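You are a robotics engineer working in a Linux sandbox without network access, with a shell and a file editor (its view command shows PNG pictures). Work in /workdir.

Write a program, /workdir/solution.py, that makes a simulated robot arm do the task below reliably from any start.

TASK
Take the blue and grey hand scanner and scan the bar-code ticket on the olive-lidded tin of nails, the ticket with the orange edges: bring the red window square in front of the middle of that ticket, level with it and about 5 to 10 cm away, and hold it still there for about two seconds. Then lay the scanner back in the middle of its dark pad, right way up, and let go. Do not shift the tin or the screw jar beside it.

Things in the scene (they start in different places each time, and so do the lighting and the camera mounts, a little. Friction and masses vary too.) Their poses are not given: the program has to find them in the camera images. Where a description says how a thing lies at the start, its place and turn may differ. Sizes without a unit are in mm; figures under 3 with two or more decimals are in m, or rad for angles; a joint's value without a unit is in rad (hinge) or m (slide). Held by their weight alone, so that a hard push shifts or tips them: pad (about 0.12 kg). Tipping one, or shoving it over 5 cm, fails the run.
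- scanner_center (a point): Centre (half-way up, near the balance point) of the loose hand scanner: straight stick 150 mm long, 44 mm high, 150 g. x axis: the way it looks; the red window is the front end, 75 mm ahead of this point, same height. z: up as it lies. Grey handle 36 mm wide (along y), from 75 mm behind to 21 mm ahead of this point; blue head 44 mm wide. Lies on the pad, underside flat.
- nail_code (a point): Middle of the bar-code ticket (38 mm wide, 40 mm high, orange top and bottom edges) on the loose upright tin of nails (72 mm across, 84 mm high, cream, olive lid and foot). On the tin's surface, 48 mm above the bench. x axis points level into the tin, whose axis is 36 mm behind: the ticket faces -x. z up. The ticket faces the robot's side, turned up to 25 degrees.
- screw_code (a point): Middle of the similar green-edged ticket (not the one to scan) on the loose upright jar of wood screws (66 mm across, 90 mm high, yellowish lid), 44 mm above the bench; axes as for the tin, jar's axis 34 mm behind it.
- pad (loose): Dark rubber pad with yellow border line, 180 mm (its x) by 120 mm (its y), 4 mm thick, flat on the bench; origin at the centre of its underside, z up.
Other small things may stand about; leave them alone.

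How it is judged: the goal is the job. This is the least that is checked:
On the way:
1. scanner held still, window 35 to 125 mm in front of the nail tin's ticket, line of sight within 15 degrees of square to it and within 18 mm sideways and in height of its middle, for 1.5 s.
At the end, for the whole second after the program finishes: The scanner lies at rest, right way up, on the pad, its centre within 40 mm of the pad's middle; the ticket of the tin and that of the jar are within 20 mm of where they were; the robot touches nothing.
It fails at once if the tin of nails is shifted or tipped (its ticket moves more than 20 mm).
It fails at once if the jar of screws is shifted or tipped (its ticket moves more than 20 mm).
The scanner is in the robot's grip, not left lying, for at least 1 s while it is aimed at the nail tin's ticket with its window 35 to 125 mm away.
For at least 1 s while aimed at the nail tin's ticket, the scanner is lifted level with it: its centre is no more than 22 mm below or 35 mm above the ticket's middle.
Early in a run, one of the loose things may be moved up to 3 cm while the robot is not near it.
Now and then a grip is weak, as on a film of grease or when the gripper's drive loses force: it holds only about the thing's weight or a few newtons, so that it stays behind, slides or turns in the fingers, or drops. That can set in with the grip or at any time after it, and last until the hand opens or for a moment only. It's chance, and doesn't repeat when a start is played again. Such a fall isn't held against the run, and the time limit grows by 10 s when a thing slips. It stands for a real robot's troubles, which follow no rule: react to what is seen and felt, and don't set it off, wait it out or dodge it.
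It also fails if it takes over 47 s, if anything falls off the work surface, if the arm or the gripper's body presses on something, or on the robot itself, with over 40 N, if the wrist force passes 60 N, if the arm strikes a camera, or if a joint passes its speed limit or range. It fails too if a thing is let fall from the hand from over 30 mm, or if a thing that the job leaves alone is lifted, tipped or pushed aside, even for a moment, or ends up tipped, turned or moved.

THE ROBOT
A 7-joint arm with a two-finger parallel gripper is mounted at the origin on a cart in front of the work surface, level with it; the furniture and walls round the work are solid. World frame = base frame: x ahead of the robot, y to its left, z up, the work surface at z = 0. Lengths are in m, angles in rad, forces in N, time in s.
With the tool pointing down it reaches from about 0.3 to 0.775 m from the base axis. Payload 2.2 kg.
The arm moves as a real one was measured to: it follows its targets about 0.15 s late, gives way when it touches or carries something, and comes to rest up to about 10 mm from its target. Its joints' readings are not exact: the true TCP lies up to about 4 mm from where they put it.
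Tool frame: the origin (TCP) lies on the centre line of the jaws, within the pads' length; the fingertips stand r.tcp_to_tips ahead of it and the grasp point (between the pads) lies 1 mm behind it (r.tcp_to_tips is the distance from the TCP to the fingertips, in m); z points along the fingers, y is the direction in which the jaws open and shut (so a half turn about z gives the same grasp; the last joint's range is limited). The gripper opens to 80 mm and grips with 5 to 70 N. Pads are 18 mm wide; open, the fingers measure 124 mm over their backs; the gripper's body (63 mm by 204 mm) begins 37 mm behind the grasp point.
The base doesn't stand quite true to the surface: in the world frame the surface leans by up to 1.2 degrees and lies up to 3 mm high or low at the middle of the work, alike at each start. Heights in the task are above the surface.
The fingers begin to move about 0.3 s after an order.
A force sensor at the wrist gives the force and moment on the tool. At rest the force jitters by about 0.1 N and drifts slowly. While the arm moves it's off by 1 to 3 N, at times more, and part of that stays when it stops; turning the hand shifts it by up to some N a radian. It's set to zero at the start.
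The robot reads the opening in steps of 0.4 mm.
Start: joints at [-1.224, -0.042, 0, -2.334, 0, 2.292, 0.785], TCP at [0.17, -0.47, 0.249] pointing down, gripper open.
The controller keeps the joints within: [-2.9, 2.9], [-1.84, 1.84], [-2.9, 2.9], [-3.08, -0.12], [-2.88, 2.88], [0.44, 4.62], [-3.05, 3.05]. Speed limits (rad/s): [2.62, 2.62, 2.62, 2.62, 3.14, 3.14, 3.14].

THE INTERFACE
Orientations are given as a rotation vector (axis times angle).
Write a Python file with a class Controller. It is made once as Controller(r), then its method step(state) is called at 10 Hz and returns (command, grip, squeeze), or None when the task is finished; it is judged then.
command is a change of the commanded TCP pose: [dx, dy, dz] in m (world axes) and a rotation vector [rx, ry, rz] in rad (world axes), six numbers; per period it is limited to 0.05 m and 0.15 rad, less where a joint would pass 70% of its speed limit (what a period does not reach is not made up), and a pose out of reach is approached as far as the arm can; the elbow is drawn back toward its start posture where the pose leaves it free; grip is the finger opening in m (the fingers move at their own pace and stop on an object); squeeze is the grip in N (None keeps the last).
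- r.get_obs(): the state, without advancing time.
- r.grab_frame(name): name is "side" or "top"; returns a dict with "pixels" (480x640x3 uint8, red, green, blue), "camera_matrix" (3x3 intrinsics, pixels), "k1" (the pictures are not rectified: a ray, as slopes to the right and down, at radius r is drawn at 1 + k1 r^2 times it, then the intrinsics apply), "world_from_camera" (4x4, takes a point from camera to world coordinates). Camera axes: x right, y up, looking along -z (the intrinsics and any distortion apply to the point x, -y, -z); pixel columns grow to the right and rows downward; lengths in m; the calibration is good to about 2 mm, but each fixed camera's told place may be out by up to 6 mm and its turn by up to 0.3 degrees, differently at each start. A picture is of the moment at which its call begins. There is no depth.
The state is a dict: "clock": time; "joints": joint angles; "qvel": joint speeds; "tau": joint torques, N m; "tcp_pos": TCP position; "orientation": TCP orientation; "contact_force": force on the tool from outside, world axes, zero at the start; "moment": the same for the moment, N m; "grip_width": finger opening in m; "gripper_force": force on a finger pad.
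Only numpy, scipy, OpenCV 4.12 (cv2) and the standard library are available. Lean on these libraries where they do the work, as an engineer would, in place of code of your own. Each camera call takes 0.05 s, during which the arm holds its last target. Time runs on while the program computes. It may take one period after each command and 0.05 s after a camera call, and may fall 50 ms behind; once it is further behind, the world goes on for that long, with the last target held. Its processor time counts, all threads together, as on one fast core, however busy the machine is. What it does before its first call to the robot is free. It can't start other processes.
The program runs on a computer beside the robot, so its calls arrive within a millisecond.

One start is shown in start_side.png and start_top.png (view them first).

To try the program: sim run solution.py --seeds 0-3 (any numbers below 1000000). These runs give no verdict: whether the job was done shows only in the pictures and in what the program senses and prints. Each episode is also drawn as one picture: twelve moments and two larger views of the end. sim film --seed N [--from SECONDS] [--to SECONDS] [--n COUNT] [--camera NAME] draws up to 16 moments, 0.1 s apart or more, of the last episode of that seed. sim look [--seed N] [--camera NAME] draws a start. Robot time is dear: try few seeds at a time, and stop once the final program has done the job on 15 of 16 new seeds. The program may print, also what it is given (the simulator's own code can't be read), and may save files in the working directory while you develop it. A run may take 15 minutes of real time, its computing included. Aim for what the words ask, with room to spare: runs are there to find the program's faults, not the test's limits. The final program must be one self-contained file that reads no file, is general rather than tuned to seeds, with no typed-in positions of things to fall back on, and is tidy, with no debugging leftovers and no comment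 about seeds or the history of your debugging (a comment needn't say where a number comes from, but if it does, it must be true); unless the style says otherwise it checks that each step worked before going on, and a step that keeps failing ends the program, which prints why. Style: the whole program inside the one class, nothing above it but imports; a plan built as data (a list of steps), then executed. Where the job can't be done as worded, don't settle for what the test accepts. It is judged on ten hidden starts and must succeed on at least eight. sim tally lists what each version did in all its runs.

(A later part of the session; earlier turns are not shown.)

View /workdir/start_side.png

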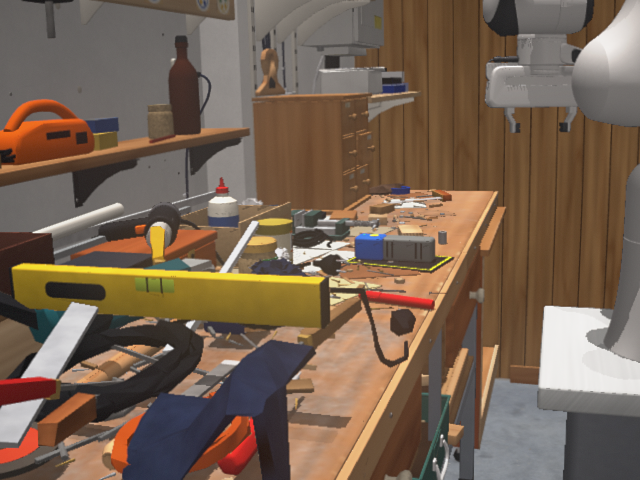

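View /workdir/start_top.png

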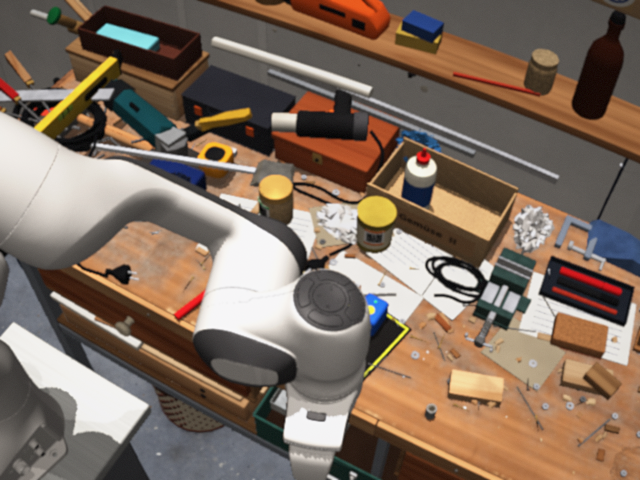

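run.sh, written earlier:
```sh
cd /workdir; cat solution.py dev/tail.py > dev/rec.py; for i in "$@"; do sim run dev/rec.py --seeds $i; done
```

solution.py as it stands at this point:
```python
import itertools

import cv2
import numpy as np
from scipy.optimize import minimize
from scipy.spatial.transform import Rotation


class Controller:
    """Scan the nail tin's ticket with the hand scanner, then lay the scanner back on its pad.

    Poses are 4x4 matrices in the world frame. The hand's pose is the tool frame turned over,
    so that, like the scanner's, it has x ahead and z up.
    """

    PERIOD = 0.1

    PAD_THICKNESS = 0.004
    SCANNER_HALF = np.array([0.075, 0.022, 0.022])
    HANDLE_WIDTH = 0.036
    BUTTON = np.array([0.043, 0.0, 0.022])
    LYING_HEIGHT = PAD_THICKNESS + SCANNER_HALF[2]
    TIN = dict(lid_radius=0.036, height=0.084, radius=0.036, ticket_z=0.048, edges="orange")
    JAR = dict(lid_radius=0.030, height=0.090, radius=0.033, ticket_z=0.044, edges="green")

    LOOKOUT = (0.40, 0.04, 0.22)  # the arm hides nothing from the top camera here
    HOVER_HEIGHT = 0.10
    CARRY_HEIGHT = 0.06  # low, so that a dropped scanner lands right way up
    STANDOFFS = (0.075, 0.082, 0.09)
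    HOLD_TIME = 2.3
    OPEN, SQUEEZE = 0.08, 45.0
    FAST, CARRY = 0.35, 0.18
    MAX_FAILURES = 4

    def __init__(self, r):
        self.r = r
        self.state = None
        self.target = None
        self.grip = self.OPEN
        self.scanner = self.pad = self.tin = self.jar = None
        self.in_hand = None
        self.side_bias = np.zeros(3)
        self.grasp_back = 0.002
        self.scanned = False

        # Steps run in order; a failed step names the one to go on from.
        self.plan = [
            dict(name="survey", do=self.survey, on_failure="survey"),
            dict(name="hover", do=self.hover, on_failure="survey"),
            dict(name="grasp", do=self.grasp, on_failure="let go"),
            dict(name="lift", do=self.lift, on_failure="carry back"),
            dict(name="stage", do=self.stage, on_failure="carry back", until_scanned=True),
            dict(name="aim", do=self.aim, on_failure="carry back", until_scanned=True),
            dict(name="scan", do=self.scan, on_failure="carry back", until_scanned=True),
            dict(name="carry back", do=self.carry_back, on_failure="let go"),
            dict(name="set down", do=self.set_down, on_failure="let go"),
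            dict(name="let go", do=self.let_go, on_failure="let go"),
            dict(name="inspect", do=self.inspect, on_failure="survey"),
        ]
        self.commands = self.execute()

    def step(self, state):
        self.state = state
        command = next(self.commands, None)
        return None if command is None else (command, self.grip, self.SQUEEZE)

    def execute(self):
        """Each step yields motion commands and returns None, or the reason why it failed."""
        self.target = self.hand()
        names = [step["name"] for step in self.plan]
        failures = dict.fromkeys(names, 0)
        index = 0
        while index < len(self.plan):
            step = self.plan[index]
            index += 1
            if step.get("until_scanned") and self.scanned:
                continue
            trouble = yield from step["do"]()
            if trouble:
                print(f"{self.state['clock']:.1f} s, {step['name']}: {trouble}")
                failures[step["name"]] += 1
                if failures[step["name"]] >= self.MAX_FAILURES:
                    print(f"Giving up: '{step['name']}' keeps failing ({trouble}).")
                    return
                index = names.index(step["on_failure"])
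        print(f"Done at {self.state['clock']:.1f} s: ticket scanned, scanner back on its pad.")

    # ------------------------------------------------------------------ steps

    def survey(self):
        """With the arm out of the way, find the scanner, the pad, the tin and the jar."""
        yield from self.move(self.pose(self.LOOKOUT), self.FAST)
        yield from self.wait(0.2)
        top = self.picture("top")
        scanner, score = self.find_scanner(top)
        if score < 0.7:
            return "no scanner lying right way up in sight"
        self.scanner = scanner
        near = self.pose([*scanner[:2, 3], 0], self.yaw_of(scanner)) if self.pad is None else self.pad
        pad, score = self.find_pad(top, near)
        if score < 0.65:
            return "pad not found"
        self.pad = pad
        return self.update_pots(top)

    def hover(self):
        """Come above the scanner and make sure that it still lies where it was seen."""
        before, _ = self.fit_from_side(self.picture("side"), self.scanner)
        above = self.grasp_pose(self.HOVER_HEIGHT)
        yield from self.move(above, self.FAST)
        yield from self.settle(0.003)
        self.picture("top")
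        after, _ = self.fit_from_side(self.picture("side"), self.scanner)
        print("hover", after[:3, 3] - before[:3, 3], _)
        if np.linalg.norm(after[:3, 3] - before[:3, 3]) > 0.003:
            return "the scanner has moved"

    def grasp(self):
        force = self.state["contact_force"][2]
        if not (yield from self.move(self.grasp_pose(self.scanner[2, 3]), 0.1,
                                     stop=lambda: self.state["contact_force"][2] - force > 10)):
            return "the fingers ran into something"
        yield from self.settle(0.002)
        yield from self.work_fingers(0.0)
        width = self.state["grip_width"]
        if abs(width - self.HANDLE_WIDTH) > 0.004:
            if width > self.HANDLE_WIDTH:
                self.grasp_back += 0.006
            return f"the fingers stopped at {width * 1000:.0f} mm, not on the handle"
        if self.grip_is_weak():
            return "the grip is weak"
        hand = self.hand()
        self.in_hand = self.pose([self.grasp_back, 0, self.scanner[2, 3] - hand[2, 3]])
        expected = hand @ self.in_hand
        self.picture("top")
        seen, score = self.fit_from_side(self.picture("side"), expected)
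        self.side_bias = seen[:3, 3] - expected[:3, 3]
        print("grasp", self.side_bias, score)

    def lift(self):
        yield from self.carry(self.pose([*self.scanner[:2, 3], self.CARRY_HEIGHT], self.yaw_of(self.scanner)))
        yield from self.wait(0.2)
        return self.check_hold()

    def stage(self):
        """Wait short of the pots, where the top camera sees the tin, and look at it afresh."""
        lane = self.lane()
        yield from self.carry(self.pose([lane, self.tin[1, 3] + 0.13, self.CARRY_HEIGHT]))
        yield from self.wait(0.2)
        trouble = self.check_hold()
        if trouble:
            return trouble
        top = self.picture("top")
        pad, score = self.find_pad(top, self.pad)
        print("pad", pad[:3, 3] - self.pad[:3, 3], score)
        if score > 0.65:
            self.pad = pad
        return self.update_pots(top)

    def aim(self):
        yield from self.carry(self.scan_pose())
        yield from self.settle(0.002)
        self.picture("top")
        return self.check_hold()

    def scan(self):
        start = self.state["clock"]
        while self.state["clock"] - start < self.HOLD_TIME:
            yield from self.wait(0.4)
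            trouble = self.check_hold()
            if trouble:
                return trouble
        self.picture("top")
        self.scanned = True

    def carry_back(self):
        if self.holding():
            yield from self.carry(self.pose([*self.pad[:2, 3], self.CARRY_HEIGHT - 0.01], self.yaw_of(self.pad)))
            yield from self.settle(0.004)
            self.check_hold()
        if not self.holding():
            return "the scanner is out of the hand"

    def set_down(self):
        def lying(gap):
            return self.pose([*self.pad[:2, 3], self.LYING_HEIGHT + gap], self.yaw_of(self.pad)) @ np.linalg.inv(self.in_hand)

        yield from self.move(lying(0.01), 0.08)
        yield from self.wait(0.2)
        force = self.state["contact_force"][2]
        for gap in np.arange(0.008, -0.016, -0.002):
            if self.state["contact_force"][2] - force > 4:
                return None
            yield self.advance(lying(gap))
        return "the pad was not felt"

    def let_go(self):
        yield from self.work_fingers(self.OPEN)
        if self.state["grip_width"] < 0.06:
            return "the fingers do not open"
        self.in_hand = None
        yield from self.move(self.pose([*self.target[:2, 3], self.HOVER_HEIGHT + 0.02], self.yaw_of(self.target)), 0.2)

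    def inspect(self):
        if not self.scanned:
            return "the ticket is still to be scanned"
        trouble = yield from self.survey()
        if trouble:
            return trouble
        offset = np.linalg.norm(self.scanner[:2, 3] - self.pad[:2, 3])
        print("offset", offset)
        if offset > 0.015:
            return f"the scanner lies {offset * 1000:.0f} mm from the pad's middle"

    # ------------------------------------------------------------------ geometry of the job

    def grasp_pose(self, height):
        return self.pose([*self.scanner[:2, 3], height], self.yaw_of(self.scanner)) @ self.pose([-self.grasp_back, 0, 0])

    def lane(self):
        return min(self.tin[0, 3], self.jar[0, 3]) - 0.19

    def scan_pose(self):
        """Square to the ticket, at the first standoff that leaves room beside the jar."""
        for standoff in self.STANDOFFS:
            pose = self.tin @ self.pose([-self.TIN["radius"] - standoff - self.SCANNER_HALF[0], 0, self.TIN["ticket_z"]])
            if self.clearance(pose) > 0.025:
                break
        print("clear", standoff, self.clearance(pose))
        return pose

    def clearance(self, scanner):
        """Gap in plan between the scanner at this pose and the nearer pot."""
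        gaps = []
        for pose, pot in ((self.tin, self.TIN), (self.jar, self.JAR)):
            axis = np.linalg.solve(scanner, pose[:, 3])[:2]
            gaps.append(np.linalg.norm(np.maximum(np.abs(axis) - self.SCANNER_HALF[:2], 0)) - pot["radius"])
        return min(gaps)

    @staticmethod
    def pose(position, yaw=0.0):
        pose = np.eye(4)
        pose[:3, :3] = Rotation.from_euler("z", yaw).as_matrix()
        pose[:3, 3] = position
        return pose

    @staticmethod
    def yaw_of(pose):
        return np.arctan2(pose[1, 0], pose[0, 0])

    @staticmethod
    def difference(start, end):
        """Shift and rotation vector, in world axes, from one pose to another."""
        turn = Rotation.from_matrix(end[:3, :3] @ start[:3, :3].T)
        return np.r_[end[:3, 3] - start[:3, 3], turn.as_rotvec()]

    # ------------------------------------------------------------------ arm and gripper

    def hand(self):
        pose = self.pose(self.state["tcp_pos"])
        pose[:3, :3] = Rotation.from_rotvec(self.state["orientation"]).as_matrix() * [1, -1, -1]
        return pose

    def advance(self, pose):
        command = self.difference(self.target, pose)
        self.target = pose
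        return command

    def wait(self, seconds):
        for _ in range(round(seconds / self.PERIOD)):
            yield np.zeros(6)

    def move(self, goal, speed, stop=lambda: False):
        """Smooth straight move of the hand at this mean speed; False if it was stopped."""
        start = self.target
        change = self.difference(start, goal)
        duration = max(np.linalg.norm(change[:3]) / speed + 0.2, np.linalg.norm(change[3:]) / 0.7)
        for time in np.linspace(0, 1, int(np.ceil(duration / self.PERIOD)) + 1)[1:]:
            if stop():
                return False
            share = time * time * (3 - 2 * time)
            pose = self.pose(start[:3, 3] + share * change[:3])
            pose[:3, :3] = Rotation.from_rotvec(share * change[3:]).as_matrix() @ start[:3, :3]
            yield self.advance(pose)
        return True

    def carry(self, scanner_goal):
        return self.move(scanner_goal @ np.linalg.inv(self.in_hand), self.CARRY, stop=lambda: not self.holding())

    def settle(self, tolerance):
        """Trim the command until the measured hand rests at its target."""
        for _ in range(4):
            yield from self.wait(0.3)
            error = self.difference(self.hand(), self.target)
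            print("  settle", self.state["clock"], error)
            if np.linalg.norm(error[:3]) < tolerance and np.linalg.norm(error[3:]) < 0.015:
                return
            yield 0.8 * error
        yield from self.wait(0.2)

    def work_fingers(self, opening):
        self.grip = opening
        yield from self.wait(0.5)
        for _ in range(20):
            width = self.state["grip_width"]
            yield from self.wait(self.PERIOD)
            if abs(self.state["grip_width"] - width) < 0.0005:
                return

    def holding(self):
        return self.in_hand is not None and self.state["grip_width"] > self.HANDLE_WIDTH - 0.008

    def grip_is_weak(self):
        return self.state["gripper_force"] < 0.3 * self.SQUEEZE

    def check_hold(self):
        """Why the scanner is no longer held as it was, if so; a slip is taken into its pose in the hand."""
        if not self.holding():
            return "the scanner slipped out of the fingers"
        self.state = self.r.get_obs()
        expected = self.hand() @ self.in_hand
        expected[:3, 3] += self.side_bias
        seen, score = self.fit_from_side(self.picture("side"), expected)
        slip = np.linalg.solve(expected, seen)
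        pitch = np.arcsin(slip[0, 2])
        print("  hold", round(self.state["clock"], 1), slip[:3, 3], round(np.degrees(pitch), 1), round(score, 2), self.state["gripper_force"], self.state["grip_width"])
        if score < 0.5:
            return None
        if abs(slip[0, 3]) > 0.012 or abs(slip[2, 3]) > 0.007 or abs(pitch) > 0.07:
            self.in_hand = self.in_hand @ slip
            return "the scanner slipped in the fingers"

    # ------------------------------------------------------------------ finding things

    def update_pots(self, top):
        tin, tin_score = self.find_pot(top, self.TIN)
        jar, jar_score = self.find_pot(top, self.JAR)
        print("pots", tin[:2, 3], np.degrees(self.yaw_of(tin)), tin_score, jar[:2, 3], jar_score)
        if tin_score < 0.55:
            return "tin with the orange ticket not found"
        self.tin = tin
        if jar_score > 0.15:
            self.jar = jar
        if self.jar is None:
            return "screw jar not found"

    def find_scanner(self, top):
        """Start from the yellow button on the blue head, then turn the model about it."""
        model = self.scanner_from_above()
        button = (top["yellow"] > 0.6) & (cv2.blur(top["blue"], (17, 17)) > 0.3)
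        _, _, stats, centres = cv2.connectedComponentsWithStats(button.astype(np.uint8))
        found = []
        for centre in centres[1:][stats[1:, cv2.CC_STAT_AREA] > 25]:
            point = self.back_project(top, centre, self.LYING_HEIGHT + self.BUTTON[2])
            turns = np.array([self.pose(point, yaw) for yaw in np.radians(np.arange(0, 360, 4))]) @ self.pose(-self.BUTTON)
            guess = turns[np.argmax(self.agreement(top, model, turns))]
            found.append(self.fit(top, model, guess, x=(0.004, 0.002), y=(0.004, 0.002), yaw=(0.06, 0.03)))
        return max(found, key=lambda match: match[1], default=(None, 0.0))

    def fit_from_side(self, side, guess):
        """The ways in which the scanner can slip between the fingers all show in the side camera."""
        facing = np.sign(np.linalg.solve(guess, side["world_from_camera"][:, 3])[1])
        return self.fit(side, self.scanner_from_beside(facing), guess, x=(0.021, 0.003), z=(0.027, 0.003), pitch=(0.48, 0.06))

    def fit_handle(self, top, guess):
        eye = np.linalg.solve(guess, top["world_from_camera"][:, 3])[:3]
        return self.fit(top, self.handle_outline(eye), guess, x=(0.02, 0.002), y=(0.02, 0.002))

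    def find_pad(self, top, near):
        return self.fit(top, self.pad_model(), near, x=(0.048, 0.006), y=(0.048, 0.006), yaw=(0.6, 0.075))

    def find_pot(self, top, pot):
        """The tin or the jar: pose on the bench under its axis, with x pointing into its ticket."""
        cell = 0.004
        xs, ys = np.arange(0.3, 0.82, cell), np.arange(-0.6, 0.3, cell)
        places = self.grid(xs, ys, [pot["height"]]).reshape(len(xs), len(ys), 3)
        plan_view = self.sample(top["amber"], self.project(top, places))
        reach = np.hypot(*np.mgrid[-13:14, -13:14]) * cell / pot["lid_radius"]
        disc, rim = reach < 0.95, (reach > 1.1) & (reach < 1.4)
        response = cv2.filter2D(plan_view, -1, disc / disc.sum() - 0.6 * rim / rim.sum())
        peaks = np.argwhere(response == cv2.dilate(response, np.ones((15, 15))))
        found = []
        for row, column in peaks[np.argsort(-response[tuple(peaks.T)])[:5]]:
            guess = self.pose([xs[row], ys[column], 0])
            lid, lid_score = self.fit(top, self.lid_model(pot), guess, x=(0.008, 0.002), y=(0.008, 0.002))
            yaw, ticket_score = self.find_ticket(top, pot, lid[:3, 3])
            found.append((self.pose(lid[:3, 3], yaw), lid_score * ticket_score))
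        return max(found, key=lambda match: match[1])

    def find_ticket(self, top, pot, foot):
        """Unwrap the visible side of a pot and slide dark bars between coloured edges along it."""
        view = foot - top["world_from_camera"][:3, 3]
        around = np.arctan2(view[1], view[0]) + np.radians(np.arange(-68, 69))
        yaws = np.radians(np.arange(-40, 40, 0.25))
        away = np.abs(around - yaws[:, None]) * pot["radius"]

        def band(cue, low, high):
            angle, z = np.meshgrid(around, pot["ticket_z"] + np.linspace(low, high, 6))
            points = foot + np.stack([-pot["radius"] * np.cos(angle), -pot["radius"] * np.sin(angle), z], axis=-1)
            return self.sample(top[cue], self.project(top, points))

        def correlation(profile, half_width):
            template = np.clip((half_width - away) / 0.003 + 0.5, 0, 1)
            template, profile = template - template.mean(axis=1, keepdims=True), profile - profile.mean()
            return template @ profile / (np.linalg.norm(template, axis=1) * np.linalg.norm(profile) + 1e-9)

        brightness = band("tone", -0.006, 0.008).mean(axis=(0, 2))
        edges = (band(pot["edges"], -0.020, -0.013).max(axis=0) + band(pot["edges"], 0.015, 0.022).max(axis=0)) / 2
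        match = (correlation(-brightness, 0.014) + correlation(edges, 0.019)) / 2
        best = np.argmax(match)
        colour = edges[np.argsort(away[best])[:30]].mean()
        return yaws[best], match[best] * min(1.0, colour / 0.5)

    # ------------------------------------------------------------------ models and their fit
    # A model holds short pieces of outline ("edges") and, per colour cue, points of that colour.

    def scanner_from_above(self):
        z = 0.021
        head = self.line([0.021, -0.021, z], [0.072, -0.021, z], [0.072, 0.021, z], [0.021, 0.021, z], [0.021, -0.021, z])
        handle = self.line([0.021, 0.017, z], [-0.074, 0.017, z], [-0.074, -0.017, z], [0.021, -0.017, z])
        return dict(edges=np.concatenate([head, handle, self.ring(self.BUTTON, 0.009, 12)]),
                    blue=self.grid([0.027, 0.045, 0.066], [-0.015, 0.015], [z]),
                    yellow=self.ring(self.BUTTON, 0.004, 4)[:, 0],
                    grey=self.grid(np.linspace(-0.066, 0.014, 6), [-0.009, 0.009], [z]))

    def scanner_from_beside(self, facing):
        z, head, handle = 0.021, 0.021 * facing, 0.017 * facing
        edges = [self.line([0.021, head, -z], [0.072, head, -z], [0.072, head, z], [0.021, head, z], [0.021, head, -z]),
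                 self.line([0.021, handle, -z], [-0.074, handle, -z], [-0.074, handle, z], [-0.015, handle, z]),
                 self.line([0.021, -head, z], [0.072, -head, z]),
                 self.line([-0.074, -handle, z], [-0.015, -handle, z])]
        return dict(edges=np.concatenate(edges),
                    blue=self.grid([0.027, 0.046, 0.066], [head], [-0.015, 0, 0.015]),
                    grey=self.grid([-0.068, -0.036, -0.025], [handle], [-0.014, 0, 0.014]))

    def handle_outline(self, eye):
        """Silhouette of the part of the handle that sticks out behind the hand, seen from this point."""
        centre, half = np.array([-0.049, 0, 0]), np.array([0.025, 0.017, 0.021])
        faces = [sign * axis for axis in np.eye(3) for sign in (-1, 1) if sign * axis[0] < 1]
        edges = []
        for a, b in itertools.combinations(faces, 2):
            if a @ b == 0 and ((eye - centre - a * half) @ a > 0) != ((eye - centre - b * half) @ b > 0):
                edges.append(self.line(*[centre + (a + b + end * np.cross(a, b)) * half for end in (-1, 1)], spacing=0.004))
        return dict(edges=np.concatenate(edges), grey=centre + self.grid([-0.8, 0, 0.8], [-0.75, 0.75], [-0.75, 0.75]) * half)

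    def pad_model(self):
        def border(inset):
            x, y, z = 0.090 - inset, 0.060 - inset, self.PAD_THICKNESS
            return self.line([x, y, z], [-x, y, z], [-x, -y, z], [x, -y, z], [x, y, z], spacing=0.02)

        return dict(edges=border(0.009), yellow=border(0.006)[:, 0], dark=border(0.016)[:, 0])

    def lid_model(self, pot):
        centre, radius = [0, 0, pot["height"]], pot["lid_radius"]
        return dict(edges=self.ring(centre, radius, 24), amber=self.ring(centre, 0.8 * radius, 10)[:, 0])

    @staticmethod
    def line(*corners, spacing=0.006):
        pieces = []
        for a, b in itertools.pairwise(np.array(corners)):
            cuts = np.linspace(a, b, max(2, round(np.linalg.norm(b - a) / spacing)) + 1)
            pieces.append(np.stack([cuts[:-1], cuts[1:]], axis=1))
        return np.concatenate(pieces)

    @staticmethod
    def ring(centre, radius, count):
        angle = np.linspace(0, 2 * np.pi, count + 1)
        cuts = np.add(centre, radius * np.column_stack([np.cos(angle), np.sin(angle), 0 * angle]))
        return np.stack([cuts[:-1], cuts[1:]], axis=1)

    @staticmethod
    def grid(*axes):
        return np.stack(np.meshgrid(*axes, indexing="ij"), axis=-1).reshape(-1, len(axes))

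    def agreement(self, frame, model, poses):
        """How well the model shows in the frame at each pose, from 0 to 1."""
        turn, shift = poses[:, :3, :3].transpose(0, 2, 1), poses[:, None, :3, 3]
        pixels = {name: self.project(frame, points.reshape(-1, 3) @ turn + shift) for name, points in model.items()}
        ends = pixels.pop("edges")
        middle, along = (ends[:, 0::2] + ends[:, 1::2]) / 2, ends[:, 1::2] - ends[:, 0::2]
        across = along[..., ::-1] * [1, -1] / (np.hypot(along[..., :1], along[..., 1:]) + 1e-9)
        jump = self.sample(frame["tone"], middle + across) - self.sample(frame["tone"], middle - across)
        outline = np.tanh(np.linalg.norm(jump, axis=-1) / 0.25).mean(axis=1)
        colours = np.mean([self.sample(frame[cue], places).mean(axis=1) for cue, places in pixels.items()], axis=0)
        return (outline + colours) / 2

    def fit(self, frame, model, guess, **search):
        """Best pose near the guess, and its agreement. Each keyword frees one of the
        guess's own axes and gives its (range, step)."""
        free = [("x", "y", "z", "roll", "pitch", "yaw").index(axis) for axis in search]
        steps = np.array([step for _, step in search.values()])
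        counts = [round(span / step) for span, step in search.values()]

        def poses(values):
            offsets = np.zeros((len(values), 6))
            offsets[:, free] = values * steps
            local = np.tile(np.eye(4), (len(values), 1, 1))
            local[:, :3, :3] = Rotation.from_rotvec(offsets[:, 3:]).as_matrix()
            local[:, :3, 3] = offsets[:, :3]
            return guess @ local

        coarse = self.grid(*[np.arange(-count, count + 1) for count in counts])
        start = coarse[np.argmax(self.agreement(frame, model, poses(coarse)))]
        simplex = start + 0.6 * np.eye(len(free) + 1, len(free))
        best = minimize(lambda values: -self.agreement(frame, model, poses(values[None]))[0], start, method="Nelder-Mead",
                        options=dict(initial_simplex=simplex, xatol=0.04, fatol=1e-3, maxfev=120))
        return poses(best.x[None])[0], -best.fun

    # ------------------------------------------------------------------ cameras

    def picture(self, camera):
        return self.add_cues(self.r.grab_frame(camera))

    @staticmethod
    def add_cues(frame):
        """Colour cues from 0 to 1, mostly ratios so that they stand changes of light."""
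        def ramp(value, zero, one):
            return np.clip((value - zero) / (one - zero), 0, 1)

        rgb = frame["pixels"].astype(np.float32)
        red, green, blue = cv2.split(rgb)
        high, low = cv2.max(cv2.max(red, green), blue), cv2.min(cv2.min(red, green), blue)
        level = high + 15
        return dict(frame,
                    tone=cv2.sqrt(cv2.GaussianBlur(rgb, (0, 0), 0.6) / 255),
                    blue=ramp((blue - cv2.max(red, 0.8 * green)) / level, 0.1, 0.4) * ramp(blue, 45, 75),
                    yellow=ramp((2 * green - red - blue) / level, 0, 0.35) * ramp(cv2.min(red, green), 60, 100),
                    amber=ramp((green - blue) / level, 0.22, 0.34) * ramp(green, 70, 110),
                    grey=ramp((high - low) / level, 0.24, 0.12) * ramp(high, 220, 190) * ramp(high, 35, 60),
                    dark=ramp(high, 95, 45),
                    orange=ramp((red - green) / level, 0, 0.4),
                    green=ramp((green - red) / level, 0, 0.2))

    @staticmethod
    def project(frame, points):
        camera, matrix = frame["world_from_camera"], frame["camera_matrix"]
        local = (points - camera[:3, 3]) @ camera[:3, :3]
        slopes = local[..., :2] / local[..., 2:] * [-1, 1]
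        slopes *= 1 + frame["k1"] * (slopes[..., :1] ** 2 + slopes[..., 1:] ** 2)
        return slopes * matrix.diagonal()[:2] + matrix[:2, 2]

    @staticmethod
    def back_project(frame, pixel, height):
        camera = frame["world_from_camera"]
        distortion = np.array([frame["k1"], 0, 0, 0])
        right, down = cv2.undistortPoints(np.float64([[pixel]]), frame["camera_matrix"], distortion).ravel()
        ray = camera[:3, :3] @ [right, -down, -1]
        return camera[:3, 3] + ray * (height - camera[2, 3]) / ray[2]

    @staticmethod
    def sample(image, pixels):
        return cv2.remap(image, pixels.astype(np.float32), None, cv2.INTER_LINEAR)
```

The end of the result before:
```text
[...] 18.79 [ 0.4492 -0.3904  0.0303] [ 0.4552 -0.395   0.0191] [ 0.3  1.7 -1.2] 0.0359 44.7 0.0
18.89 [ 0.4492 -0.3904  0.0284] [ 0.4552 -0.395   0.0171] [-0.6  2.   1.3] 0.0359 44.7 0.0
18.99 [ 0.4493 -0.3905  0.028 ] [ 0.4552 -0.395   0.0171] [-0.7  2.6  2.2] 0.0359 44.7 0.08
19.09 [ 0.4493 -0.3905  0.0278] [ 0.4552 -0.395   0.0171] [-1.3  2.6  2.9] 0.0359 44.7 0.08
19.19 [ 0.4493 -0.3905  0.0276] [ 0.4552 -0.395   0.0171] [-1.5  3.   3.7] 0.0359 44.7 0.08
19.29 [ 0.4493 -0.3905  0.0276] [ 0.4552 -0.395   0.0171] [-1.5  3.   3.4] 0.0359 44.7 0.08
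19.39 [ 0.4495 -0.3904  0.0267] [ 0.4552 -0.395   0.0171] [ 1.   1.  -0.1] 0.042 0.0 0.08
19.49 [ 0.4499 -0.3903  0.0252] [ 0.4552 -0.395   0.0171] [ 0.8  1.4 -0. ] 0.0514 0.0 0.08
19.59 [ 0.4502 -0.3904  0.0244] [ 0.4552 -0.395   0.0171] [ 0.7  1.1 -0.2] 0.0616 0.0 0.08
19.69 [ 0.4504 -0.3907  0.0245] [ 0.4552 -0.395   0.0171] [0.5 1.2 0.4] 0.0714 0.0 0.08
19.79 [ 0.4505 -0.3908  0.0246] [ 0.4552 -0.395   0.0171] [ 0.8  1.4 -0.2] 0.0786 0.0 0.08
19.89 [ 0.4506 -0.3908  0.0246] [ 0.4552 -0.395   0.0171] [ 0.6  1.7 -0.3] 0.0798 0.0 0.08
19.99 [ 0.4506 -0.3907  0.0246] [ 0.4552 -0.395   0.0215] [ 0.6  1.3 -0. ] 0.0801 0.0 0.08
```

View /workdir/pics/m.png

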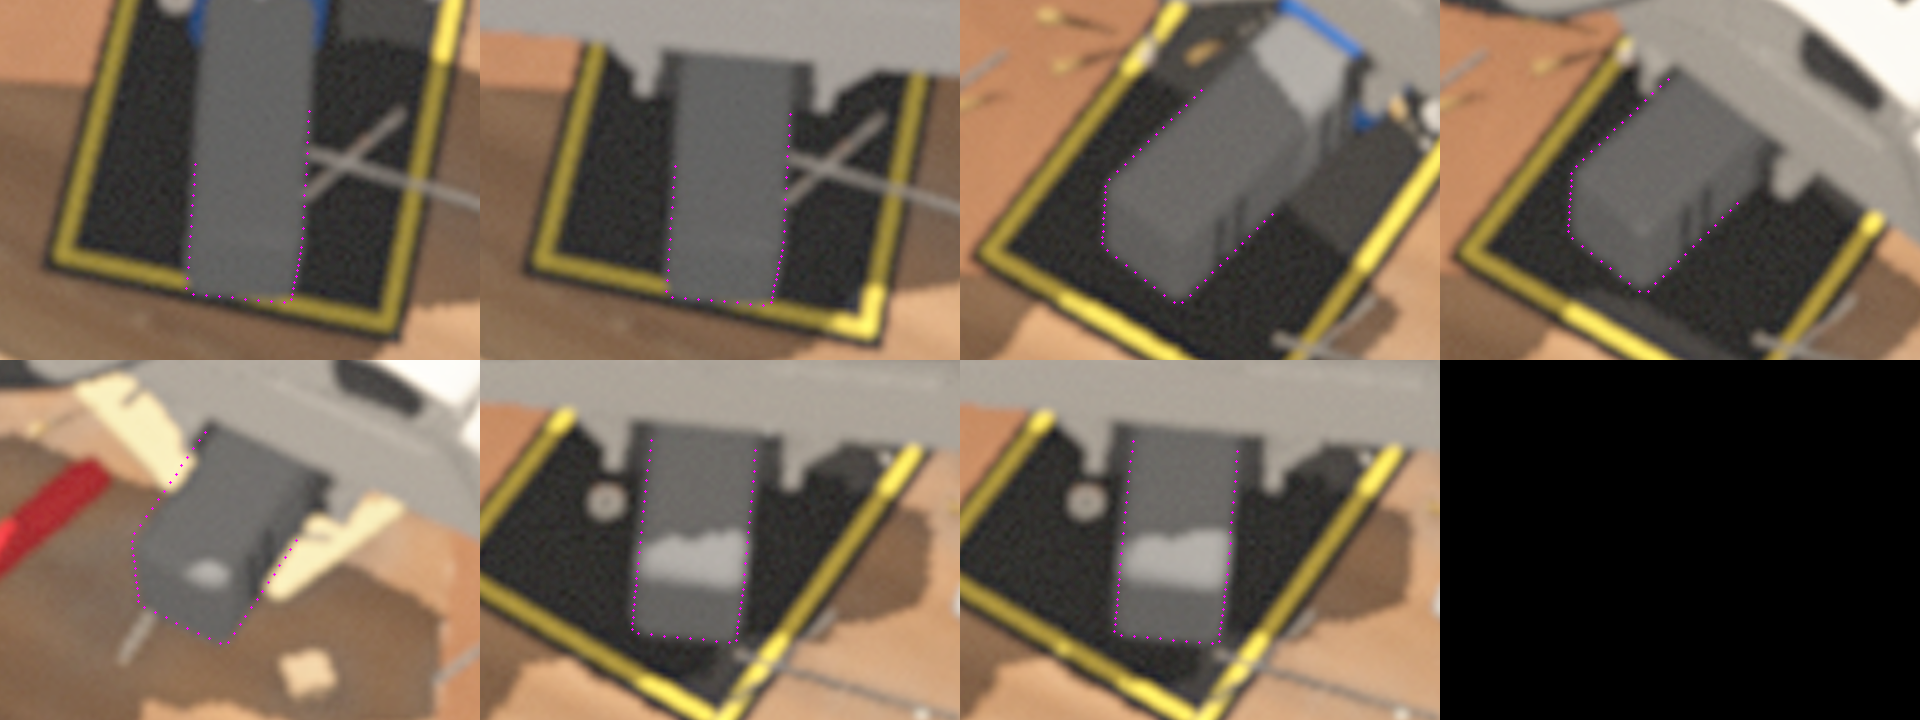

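```bash
cd /workdir; python3 - <<'E'
s=open('solution.py').read()
a=s.index('    def __init__'); b=s.index('    @staticmethod\n    def pose(')
s=s[:a]+'''    def __init__(self, r):
        self.r = r
        self.state = None
        self.target = None
        self.grip = self.OPEN
        self.scanner = self.pad = self.tin = self.jar = None
        self.grasp_back = 0.002
        self.in_hand = None  # the scanner's pose in the hand's frame
        self.top_bias = self.side_bias = None  # where each camera sees it, less where the arm puts it
        self.clear_view = None  # agreement of the side view with nothing in the way
        self.held_before = None  # the tin's pose, once this grip has been held before its ticket
        self.scanned_at = None  # the same, once that grip has also been seen not to have slipped

        # Steps run in order; a failed step names the one to go on from.
        self.plan = [
            dict(name="survey", do=self.survey, on_failure="survey"),
            dict(name="hover", do=self.hover, on_failure="survey"),
            dict(name="grasp", do=self.grasp, on_failure="let go"),
            dict(name="lift", do=self.lift, on_failure="carry back"),
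            dict(name="stage", do=self.stage, on_failure="carry back", until_scanned=True),
            dict(name="aim", do=self.aim, on_failure="carry back", until_scanned=True),
            dict(name="scan", do=self.scan, on_failure="carry back", until_scanned=True),
            dict(name="carry back", do=self.carry_back, on_failure="set down"),
            dict(name="set down", do=self.set_down, on_failure="let go"),
            dict(name="let go", do=self.let_go, on_failure="let go"),
            dict(name="look again", do=self.survey, on_failure="look again"),
            dict(name="confirm", do=self.confirm, on_failure="hover"),
        ]
        self.commands = self.execute()

    def step(self, state):
        self.state = state
        command = next(self.commands, None)
        return None if command is None else (command, self.grip, self.SQUEEZE)

    def execute(self):
        """Each step yields motion commands and returns None, or the reason why it failed."""
        self.target = self.hand()
        names = [step["name"] for step in self.plan]
        failures = dict.fromkeys(names, 0)
        index = 0
        while index < len(self.plan):
            step = self.plan[index]
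            index += 1
            if step.get("until_scanned") and self.scanned_at is not None:
                continue
            trouble = yield from step["do"]()
            if trouble:
                print(f"{self.state['clock']:.1f} s, {step['name']}: {trouble}")
                failures[step["name"]] += 1
                if failures[step["name"]] >= self.MAX_FAILURES:
                    print(f"Giving up: '{step['name']}' keeps failing ({trouble}).")
                    return
                index = names.index(step["on_failure"])
        print(f"Done at {self.state['clock']:.1f} s: ticket scanned, scanner back on its pad.")

    # ------------------------------------------------------------------ steps

    def survey(self):
        """With the arm out of the way, find the scanner, the pad, the tin and the jar."""
        yield from self.move(self.pose(self.LOOKOUT), self.FAST)
        top = self.picture("top")
        scanner, score = self.find_scanner(top)
        print("  scanner", score, None if scanner is None else (scanner[:2, 3], np.degrees(self.yaw_of(scanner))))  #D
        if score < 0.6:
            return "no scanner lying right way up in sight"
        near = self.pose([*scanner[:2, 3], 0], self.yaw_of(scanner)) if self.pad is None else self.pad
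        pad, score = self.find_pad(top, near)
        print("  pad", score, pad[:2, 3])  #D
        if score < 0.6:
            return "pad not found"
        if np.any(np.abs(np.linalg.solve(pad, scanner[:, 3])[:2]) > self.PAD_HALF):
            # On the bare bench it lies lower, so further along the camera's ray.
            ray = scanner[:3, 3] - top["world_from_camera"][:3, 3]
            scanner[:3, 3] -= ray * self.PAD_THICKNESS / ray[2]
        self.scanner, self.pad = scanner, pad
        return self.update_pots(top)

    def hover(self):
        """Come above the scanner and make sure that it still lies where it was seen."""
        yield from self.move(self.grasp_pose(self.HOVER_HEIGHT), self.FAST)
        yield from self.settle(0.005)
        seen, score = self.fit_handle(self.picture("top"), self.scanner, 0.036)
        print("  hover", seen[:2, 3] - self.scanner[:2, 3], score)  #D
        if score < 0.45 or np.linalg.norm(seen[:2, 3] - self.scanner[:2, 3]) > 0.006:
            return "the scanner is not where it was seen"

    def grasp(self):
        if not (yield from self.move(self.grasp_pose(self.scanner[2, 3]), 0.1, stop=self.pushed_up(8))):
            return "the fingers ran into something"
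        yield from self.settle(0.003)
        yield from self.work_fingers(0.0)
        width = self.state["grip_width"]
        if abs(width - self.HANDLE_WIDTH) > 0.004:
            if width > self.HANDLE_WIDTH:
                self.grasp_back += 0.006  # away from the wider head
            return f"the fingers stopped at {width * 1000:.0f} mm, not on the handle"
        hand = self.hand()
        held = self.pose([*hand[:2, 3], self.scanner[2, 3]], self.yaw_of(hand)) @ self.pose([self.grasp_back, 0, 0])
        self.in_hand = np.linalg.solve(hand, held)
        seen, self.clear_view = self.fit_from_side(self.picture("side"), held)
        self.side_bias, self.top_bias = seen[:3, 3] - held[:3, 3], np.zeros(3)
        print("  grasp", self.side_bias, self.clear_view, self.state["gripper_force"])  #D

    def lift(self):
        yield from self.carry(self.pose([*self.scanner[:2, 3], self.CARRY_HEIGHT], self.yaw_of(self.scanner)))
        yield from self.wait(0.2)
        return self.check_hold()

    def stage(self):
        """Stop short of the pots, beside the top camera's line to the tin, and look at the tin afresh."""
        lane = self.lane()
        ray = self.tin[:3, 3] - self.r.grab_frame("top")["world_from_camera"][:3, 3]
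        beside = self.tin[1, 3] + (lane - self.tin[0, 3]) * ray[1] / ray[0] + 0.19
        yield from self.carry(self.pose([lane, beside, self.CARRY_HEIGHT]))
        yield from self.wait(0.3)
        trouble = self.check_hold()
        if trouble:
            return trouble
        top = self.picture("top")
        self.sight_handle(top)
        pad, score = self.find_pad(top, self.pad)
        print("  pad", score, pad[:2, 3])  #D
        if score > 0.6:
            self.pad = pad
        return self.update_pots(top)

    def aim(self):
        return (yield from self.bring_to(self.scan_pose(), 0.004))

    def scan(self):
        start, place = self.state["clock"], self.hand()
        while self.state["clock"] - start < self.HOLD_TIME:
            yield from self.wait(0.4)
            trouble = self.check_hold()
            if trouble:
                return trouble
        print("  drift", self.difference(place, self.hand()))  #D
        if np.linalg.norm(self.difference(place, self.hand())[:3]) > 0.008:
            return "the hand did not keep still"
        self.held_before = self.tin
        self.check_hold()

    def carry_back(self):
        if self.holding():
            yield from self.carry(self.on_pad(self.CARRY_HEIGHT - self.LYING_HEIGHT))
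            yield from self.wait(0.2)
            return self.check_hold()

    def set_down(self):
        """Centre the scanner just above the pad, then lower it until the pad is felt."""
        if not self.holding():
            return None
        trouble = yield from self.bring_to(self.on_pad(0.012), 0.006)
        if trouble:
            print(f"Setting the scanner down although {trouble}.")
        if self.holding():
            below = self.pose([0, 0, -0.036]) @ self.target
            if (yield from self.move(below, 0.02, stop=self.pushed_up(3.5))):
                return "the pad was not felt"

    def let_go(self):
        self.in_hand = self.held_before = None
        yield from self.work_fingers(self.OPEN)
        if self.state["grip_width"] < 0.06:
            return "the fingers do not open"
        yield from self.move(self.pose([*self.target[:2, 3], self.HOVER_HEIGHT + 0.02], self.yaw_of(self.target)), 0.2)

    def confirm(self):
        yield from ()
        if self.scanned_at is not None and np.linalg.norm(self.tin[:2, 3] - self.scanned_at[:2, 3]) > 0.01:
            self.scanned_at = None
        if self.scanned_at is None:
            return "the ticket is still to be scanned"
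        offset = np.linalg.norm(self.scanner[:2, 3] - self.pad[:2, 3])
        print("  offset", offset)  #D
        if offset > 0.018:
            return f"the scanner lies {offset * 1000:.0f} mm from the pad's middle"

    # ------------------------------------------------------------------ geometry of the job

    def grasp_pose(self, height):
        return self.pose([*self.scanner[:2, 3], height], self.yaw_of(self.scanner)) @ self.pose([-self.grasp_back, 0, 0])

    def on_pad(self, gap):
        return self.pad @ self.pose([0, 0, self.LYING_HEIGHT + gap])

    def scan_pose(self):
        """Square to the ticket, at the first standoff that leaves room beside the jar."""
        for standoff in self.STANDOFFS:
            back = self.TIN["radius"] + standoff + self.SCANNER_HALF[0]
            pose = self.tin @ self.pose([-back, 0, self.TIN["ticket_z"]])
            if self.clearance(pose) > self.ROOM:
                break
        print("  clear", standoff, self.clearance(pose))  #D
        return pose

    def lane(self):
        """The x at which the scanner passes both pots with room to spare."""
        return min(self.tin[0, 3], self.jar[0, 3]) - 0.19

    def route(self, start, goal):
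        """The scanner's way to a goal: straight, or round by the lane where that would pass close to a pot."""
        room = min(self.ROOM, self.clearance(start), self.clearance(goal)) - 0.002
        if all(self.clearance(self.between(start, goal, share)) > room for share in np.linspace(0, 1, 20)):
            return [goal]
        print("  by lane")  #D
        return [self.pose([self.lane(), end[1, 3], self.CARRY_HEIGHT], self.yaw_of(end)) for end in (start, goal)] + [goal]

    def clearance(self, scanner):
        """Gap in plan between the scanner at this pose and the nearer pot."""
        gaps = []
        for pose, pot in ((self.tin, self.TIN), (self.jar, self.JAR)):
            axis = np.linalg.solve(scanner, pose[:, 3])[:2]
            gaps.append(np.linalg.norm(np.maximum(np.abs(axis) - self.SCANNER_HALF[:2], 0)) - pot["radius"])
        return min(gaps)

'''+s[b:]
a=s.index('    # ------------------------------------------------------------------ arm and gripper'); b=s.index('    def find_scanner')
s=s[:a]+'''    def between(self, start, end, share):
        change = share * self.difference(start, end)
        pose = self.pose(start[:3, 3] + change[:3])
        pose[:3, :3] = Rotation.from_rotvec(change[3:]).as_matrix() @ start[:3, :3]
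        return pose

    # ------------------------------------------------------------------ arm and gripper

    def hand(self):
        pose = self.pose(self.state["tcp_pos"])
        pose[:3, :3] = Rotation.from_rotvec(self.state["orientation"]).as_matrix() * [1, -1, -1]
        return pose

    def wait(self, seconds):
        for _ in range(round(seconds / self.PERIOD)):
            yield np.zeros(6)

    def move(self, goal, speed, stop=lambda: False):
        """Smooth straight move of the hand at about this mean speed; False if it was stopped."""
        start = self.target
        change = self.difference(start, goal)
        duration = max(np.linalg.norm(change[:3]) / speed + 0.2, np.linalg.norm(change[3:]) / 0.7)
        for time in np.linspace(0, 1, int(np.ceil(duration / self.PERIOD)) + 1)[1:]:
            if stop():
                return False
            previous, self.target = self.target, self.between(start, goal, time * time * (3 - 2 * time))
            yield self.difference(previous, self.target)
        return True

    def pushed_up(self, newtons):
        """A stop condition: the upward force on the hand has grown this much from now."""
        level = self.state["contact_force"][2] + newtons
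        return lambda: self.state["contact_force"][2] > level

    def settle(self, tolerance):
        """Trim the command until the measured hand rests at its target."""
        for _ in range(3):
            yield from self.wait(0.3)
            error = self.difference(self.hand(), self.target)
            if np.linalg.norm(error[:3]) < tolerance and np.linalg.norm(error[3:]) < 0.02:
                return
            yield 0.8 * error
        yield from self.wait(0.3)

    def work_fingers(self, opening):
        self.grip = opening
        yield from self.wait(0.5)
        for _ in range(20):
            width = self.state["grip_width"]
            yield from self.wait(self.PERIOD)
            if abs(self.state["grip_width"] - width) < 0.0005:
                return

    # ------------------------------------------------------------------ the scanner in the hand

    def holding(self):
        return self.in_hand is not None and self.state["grip_width"] > self.HANDLE_WIDTH - 0.008

    def carry(self, goal):
        """Carry the scanner to a pose as the top camera sees it; stop if the fingers lose it."""
        bias = self.pose(self.top_bias)
        for waypoint in self.route(bias @ self.target @ self.in_hand, goal):
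            hand = np.linalg.solve(bias, waypoint) @ np.linalg.inv(self.in_hand)
            yield from self.move(hand, self.CARRY, stop=lambda: not self.holding())

    def bring_to(self, goal, tolerance):
        """Carry the scanner to a pose and correct by sight until it is there."""
        for _ in range(3):
            yield from self.carry(goal)
            yield from self.settle(tolerance)
            trouble = self.check_hold()
            if trouble:
                return trouble
            self.sight_handle(self.picture("top"))
            error = self.difference(self.pose(self.top_bias) @ self.hand() @ self.in_hand, goal)
            print("  error", round(self.state["clock"], 1), error)  #D
            miss = np.linalg.norm(error[:3])
            if miss < tolerance:
                return None
        if miss > 2 * tolerance:
            return f"the scanner stays {miss * 1000:.0f} mm from its place"

    def sight_handle(self, top):
        """Tie the top camera to the arm by the handle, which shows behind the hand."""
        expected = self.hand() @ self.in_hand
        seen, score = self.fit_handle(top, expected, 0.02)
        print("  handle", seen[:2, 3] - expected[:2, 3], score)  #D
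        if score > 0.55:
            self.top_bias = np.r_[seen[:2, 3] - expected[:2, 3], 0]

    def check_hold(self):
        """Why the scanner is no longer held as it was, if so. A slip is taken into its pose in the hand."""
        self.state = self.r.get_obs()
        if not self.holding():
            return "the scanner slipped out of the fingers"
        expected = self.pose(self.side_bias) @ self.hand() @ self.in_hand
        seen, score = self.fit_from_side(self.picture("side"), expected)
        slip = np.linalg.solve(expected, seen)
        print("  hold", round(self.state["clock"], 1), slip[[0, 2], 3], round(np.degrees(np.arcsin(slip[0, 2])), 1), round(score, 2), round(self.state["gripper_force"], 1), self.state["grip_width"])  #D
        if score < max(self.clear_view - 0.12, 0.62):
            return None  # clutter is in the way; a slip will still show at the next clear view
        if abs(slip[0, 3]) > 0.012 or abs(slip[2, 3]) > 0.007 or abs(slip[0, 2]) > 0.065:
            self.in_hand, self.held_before = self.in_hand @ slip, None
            return "the scanner slipped in the fingers"
        if self.held_before is not None:
            self.scanned_at = self.held_before

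    # ------------------------------------------------------------------ finding things

    def update_pots(self, top):
        tin, tin_score = self.find_pot(top, self.TIN)
        jar, jar_score = self.find_pot(top, self.JAR)
        print("  pots", round(self.state["clock"], 1), tin[:2, 3], np.degrees(self.yaw_of(tin)), round(tin_score, 2), jar[:2, 3], round(jar_score, 2))  #D
        if tin_score < 0.55:
            return "tin with the orange-edged ticket not found"
        self.tin = tin
        if jar_score > 0.15:
            self.jar = jar
        if self.jar is None:
            return "screw jar not found"

'''+s[b:]
s=s.replace('''    def fit_handle(self, top, guess):''','''    def fit_handle(self, top, guess, reach):''').replace("x=(0.02, 0.002), y=(0.02, 0.002))","x=(reach, 0.002), y=(reach, 0.002))")
s=s.replace("np.array([-0.049, 0, 0]), np.array([0.025, 0.017, 0.021])","np.array([-0.048, 0, 0]), np.array([0.025, 0.017, 0.020])")
s=s.replace("    PAD_THICKNESS = 0.004\n","    PAD_HALF, PAD_THICKNESS = np.array([0.09, 0.06]), 0.004\n").replace("x, y, z = 0.090 - inset, 0.060 - inset, self.PAD_THICKNESS","(x, y), z = self.PAD_HALF - inset, self.PAD_THICKNESS")
s=s.replace("    HOLD_TIME = 2.3\n","    ROOM = 0.03\n    HOLD_TIME = 2.0\n").replace("ramp(cv2.min(red, green), 60, 100)","ramp(cv2.min(red, green), 45, 75)")
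open('solution.py','w').write(s)
E
bash dev/run.sh 0 2 3 4
```

```text
seed 0: stopped at 47.00 s: out of time (47.0 s, 1.4 s of it while the program computed)
  peaks (forces smoothed over 0.04 s; joint_speed as a share of its limit): {'wrist_N': 5.94, 'joint_speed': 0.37}
  printed:
      scanner 0.9235330820083618 (array([ 0.4095, -0.4151]), np.float64(22.60307569323594))
      pad 0.8781335353851318 [ 0.4263 -0.4174]
      pots 1.8 [ 0.6667 -0.1458] -22.0 0.89 [ 0.6142 -0.2788] 0.7
      hover [0.0022 0.0003] 0.6697139739990234
      grasp [-0.0029 -0.0012 -0.0094] 0.790676474571228 44.74739849567413
      hold 7.7 [0.0004 0.0005] 0.9 0.78 44.7 0.035910000000000004
      hold 10.2 [-0.0059  0.0003] -6.7 0.69 44.7 0.035910000000000004
    10.2 s, stage: the scanner slipped in the fingers
      hold 12.6 [ 0.0053 -0.0002] 6.5 0.81 44.7 0.035910000000000004
    12.6 s, carry back: the scanner slipped in the fingers
      hold 13.3 [-0.0006 -0.0005] 0.2 0.79 44.7 0.035910000000000004
      handle [0.0028 0.0016] 0.6724456548690796
      error 13.3 [-0.0017  0.0009  0.004  -0.001  -0.012  -0.0005]
      scanner 0.9228424429893494 (array([ 0.4259, -0.4177]), np.float64(13.162915956426403))
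      pad 0.896628737449646 [ 0.4259 -0.4176]
      pots 17.7 [ 0.6667 -0.1458] -22.0 0.89 [ 0.6143 -0.2785] 0.7
    17.7 s, confirm: the ticket is still to be scanned
      hover [0.0013 0.001 ] 0.6799119710922241
      grasp [-0.0038 -0.0009 -0.0095] 0.7948795557022095 44.674749970436096
      hold 23.5 [0.0002 0.0011] 0.1 0.79 44.7 0.035910000000000004
      hold 26.1 [-0.0055  0.0089] 0.9 0.69 44.7 0.035910000000000004
    26.1 s, stage: the scanner slipped in the fingers
      hold 28.5 [ 0.0055 -0.0083] -0.8 0.79 44.7 0.035910000000000004
    28.5 s, carry back: the scanner slipped in the fingers
      hold 29.2 [-0.0001 -0.0005] 0.3 0.8 44.7 0.035910000000000004
      handle [ 0.0016 -0.    ] 0.6827936172485352
      error 29.2 [-0.0032 -0.0015  0.0023 -0.0019  0.018   0.0064]
      scanner 0.9207759499549866 (array([ 0.4259, -0.4151]), np.float64(13.063141920681593))
      pad 0.9072835445404053 [ 0.4259 -0.4178]
      pots 33.6 [ 0.6668 -0.1457] -22.0 0.89 [ 0.6142 -0.2788] 0.7
    33.6 s, confirm: the ticket is still to be scanned
      hover [0.0022 0.0008] 0.6937350034713745
      grasp [-0.0043 -0.001  -0.0097] 0.7949268817901611 44.615448117256165
      hold 39.5 [0.0003 0.0005] 0.9 0.8 44.6 0.035910000000000004
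      hold 42.0 [-0.0021  0.0027] 0.6 0.68 44.6 0.035910000000000004
      handle [0.004  0.0012] 0.5986735820770264
      pad 0.968716025352478 [ 0.4258 -0.4176]
      pots 42.0 [ 0.6667 -0.1458] -22.0 0.89 [ 0.6142 -0.2788] 0.7
      clear 0.075 0.07500000000000004
      hold 43.9 [-0.0231  0.0074] 8.7 0.5 44.6 0.035910000000000004
      handle [0.0041 0.0027] 0.7437431812286377
      error 43.9 [-0.0009  0.0002  0.003   0.0049 -0.0008  0.0027]
      hold 44.5 [-0.0219  0.0071] 8.1 0.5 44.6 0.035910000000000004
      hold 45.0 [-0.0218  0.0076] 8.6 0.5 44.6 0.035910000000000004
      hold 45.5 [-0.0224  0.0079] 8.0 0.5 44.6 0.035910000000000004
      hold 46.0 [-0.0229  0.0079] 8.5 0.5 44.6 0.035910000000000004
      drift [ 0.0004  0.0024 -0.      0.0018 -0.     -0.0049]
      hold 46.0 [-0.0222  0.0091] 6.5 0.5 44.6 0.035910000000000004
    rec 2
seed 0 drawn, picture: /workdir/pics/film_8_0.png
1 run
seed 2: ran (22.58 s, 0.88 s of it while the program computed)
  peaks (forces smoothed over 0.04 s; joint_speed as a share of its limit): {'wrist_N': 7.03, 'joint_speed': 0.34}
  printed:
      scanner 0.9268600940704346 (array([ 0.4545, -0.385 ]), np.float64(7.767981320500148))
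      pad 0.9229482412338257 [ 0.4518 -0.3833]
      pots 1.8 [ 0.6697 -0.1752] -17.25 0.89 [ 0.6391 -0.2864] 0.4
      hover [0.0023 0.0008] 0.6568500399589539
      grasp [ 0.0017  0.0002 -0.0084] 0.8213145136833191 44.80114817619324
      hold 7.5 [0.0002 0.0004] -0.8 0.8 44.8 0.035910000000000004
      hold 9.8 [-0.0011  0.0015] 0.6 0.71 44.8 0.035910000000000004
      handle [0.004 0.005] 0.7947096824645996
      pad 0.9686315059661865 [ 0.452  -0.3833]
      pots 9.8 [ 0.6697 -0.1752] -17.0 0.89 [ 0.6389 -0.2865] 0.39
      clear 0.075 0.07500000000000004
      hold 11.3 [-0.0001  0.0019] 11.0 0.62 44.8 0.035910000000000004
      handle [0.0039 0.0067] 0.8256138563156128
      error 11.3 [-0.0022 -0.0004  0.0022  0.0048  0.0091 -0.0039]
      hold 11.8 [0.0004 0.0019] 11.1 0.62 44.8 0.035910000000000004
      hold 12.3 [0.0007 0.0018] 11.0 0.62 44.8 0.035910000000000004
      hold 12.9 [0.0003 0.0019] 11.1 0.62 44.8 0.035910000000000004
      hold 13.3 [0.0003 0.002 ] 11.5 0.62 44.8 0.035910000000000004
      drift [-0.0002  0.     -0.0001  0.0003  0.001  -0.0081]
      hold 13.4 [0.0006 0.0019] 11.4 0.62 44.8 0.035910000000000004
      hold 15.4 [0.0001 0.0001] -0.4 0.79 44.8 0.035910000000000004
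      hold 16.7 [0.0001 0.0002] -0.4 0.85 44.8 0.035910000000000004
      handle [0.0019 0.0039] 0.653849720954895
      error 16.7 [ 0.0031  0.0023 -0.0017 -0.0053 -0.0088  0.0119]
      scanner 0.9230006337165833 (array([ 0.4471, -0.3839]), np.float64(-3.69582559179502))
      pad 0.9069368839263916 [ 0.4522 -0.3834]
      pots 21.2 [ 0.6697 -0.1752] -17.25 0.89 [ 0.6389 -0.2865] 0.4
      offset 0.005178224701710844
    Done at 21.2 s: ticket scanned, scanner back on its pad.
    rec 3
seed 2 drawn, picture: /workdir/pics/film_9_2.png
1 run
seed 3: ran (20.4 s, 0.9 s of it while the program computed)
  peaks (forces smoothed over 0.04 s; joint_speed as a share of its limit): {'wrist_N': 8.36, 'joint_speed': 0.34}
  printed:
      scanner 0.920724093914032 (array([ 0.4146, -0.347 ]), np.float64(-7.6477444275743665))
      pad 0.8969871997833252 [ 0.4135 -0.353 ]
      pots 1.8 [ 0.6174 -0.2888] 4.0 0.84 [ 0.6353 -0.173 ] 0.83
      hover [0.0009 0.0006] 0.7798798680305481
      grasp [ 0.0002 -0.      0.0053] 0.7665918469429016 44.86082911491394
      hold 7.0 [0.0005 0.0005] 0.2 0.77 44.9 0.035910000000000004
      hold 8.7 [0.0008 0.0001] -0.5 0.76 44.9 0.035910000000000004
      handle [ 0.0055 -0.0007] 0.6331527233123779
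      pad 0.9662731885910034 [ 0.4135 -0.353 ]
      pots 8.7 [ 0.6174 -0.2887] 4.25 0.84 [ 0.6353 -0.1731] 0.83
      clear 0.075 0.07499999999999998
      hold 10.6 [0.0006 0.0003] -0.7 0.76 44.9 0.035910000000000004
      handle [ 0.0024 -0.0017] 0.6573677062988281
      error 10.6 [ 0.0022  0.002   0.0014 -0.0008  0.009   0.0033]
      hold 11.1 [0.0006 0.0003] -0.7 0.76 44.9 0.035910000000000004
      hold 11.6 [0.0006 0.0002] -0.7 0.76 44.9 0.035910000000000004
      hold 12.1 [0.0006 0.0002] -0.3 0.76 44.8 0.035910000000000004
      hold 12.6 [0.0004 0.0001] -0.4 0.76 44.9 0.035910000000000004
      drift [ 0.0002  0.0006 -0.0001  0.0008  0.0011  0.0035]
      hold 12.7 [0.0006 0.0002] -0.3 0.76 44.8 0.035910000000000004
      hold 13.5 [0.0013 0.0004] -0.3 0.79 44.8 0.035910000000000004
      hold 14.7 [0.0005 0.0001] -0.4 0.74 44.9 0.035910000000000004
      handle [ 0.0015 -0.0015] 0.7763359546661377
      error 14.7 [ 0.0003  0.0002 -0.0017 -0.0046 -0.0085 -0.016 ]
      scanner 0.9222511053085327 (array([ 0.4115, -0.3514]), np.float64(-1.8812757591209581))
      pad 0.884697437286377 [ 0.4133 -0.353 ]
      pots 19.0 [ 0.6175 -0.2888] 4.0 0.84 [ 0.6351 -0.173 ] 0.82
      offset 0.002490392143218376
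    Done at 19.0 s: ticket scanned, scanner back on its pad.
    rec 4
seed 3 drawn, picture: /workdir/pics/film_10_3.png
1 run
seed 4: ran (24.53 s, 1.13 s of it while the program computed)
  peaks (forces smoothed over 0.04 s; joint_speed as a share of its limit): {'wrist_N': 7.34, 'joint_speed': 0.34}
  printed:
      scanner 0.9336056709289551 (array([ 0.4811, -0.3055]), np.float64(7.504573194136444))
      pad 0.8504152297973633 [ 0.4744 -0.3156]
      pots 1.8 [ 0.6031 -0.1504] -15.749999999999996 0.8 [ 0.6241 -0.2891] 0.46
      hover [0.0022 0.002 ] 0.7003210783004761
      grasp [ 0.0128  0.0017 -0.0046] 0.6421767473220825 44.7425240278244
      hold 7.3 [-0.0006 -0.0028] 0.4 0.8 44.7 0.035910000000000004
      hold 9.3 [-0.0053  0.0001] -2.6 0.71 44.7 0.035910000000000004
      handle [ 0.0066 -0.0021] 0.680031418800354
      pad 0.9042773246765137 [ 0.4744 -0.316 ]
      pots 9.3 [ 0.6033 -0.1505] -16.750000000000004 0.81 [ 0.624  -0.2892] 0.45
      clear 0.075 0.07500000000000001
      hold 10.8 [-0.0049  0.0004] 0.4 0.72 44.7 0.035910000000000004
      handle [ 0.0056 -0.0061] 0.6984167098999023
      error 10.8 [ 0.0007  0.007  -0.0003  0.0078 -0.008  -0.0055]
      hold 11.6 [-0.0057  0.0003] 1.1 0.72 44.7 0.035910000000000004
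      handle [ 0.0057 -0.0065] 0.6991003751754761
      error 11.6 [-0.0005  0.0029 -0.0001  0.006  -0.0073  0.0001]
      hold 12.1 [-0.0061  0.0004] 1.2 0.72 44.7 0.035910000000000004
      hold 12.7 [-0.0061  0.0005] 1.2 0.72 44.7 0.035910000000000004
      hold 13.1 [-0.0064  0.0006] 1.2 0.72 44.7 0.035910000000000004
      hold 13.6 [-0.0061  0.0006] 1.0 0.72 44.7 0.035910000000000004
      drift [ 0.0002  0.0009 -0.      0.0004 -0.0001 -0.0034]
      hold 13.7 [-0.0065  0.0005] 1.1 0.72 44.7 0.035910000000000004
      hold 15.5 [-0.0008 -0.0023] 0.9 0.77 44.7 0.035910000000000004
      hold 16.7 [-0.0007 -0.0012] -1.4 0.67 44.7 0.035910000000000004
      handle [0.0223 0.0076] 0.6848613619804382
      error 16.7 [-0.0179 -0.0136  0.0004 -0.0004  0.0054  0.0119]
      hold 17.6 [-0.0013 -0.0002] -3.5 0.69 44.7 0.035910000000000004
      handle [ 0.0055 -0.001 ] 0.6631165742874146
      error 17.6 [ 0.0134  0.0119  0.0017 -0.0036  0.0027  0.0088]
      hold 18.9 [-0.0008 -0.0012] -1.2 0.67 44.7 0.035910000000000004
      handle [ 0.0032 -0.0022] 0.6629987955093384
      error 18.9 [ 0.0016  0.0007  0.0002 -0.006   0.0128 -0.0034]
      scanner 0.9347806572914124 (array([ 0.4688, -0.3153]), np.float64(-2.395214546236029))
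      pad 0.8282976746559143 [ 0.4744 -0.3162]
      pots 23.1 [ 0.6033 -0.1505] -16.5 0.81 [ 0.6241 -0.2891] 0.46
      offset 0.005697789243604502
    Done at 23.1 s: ticket scanned, scanner back on its pad.
    rec 5
seed 4 drawn, picture: /workdir/pics/film_11_4.png
1 run
```

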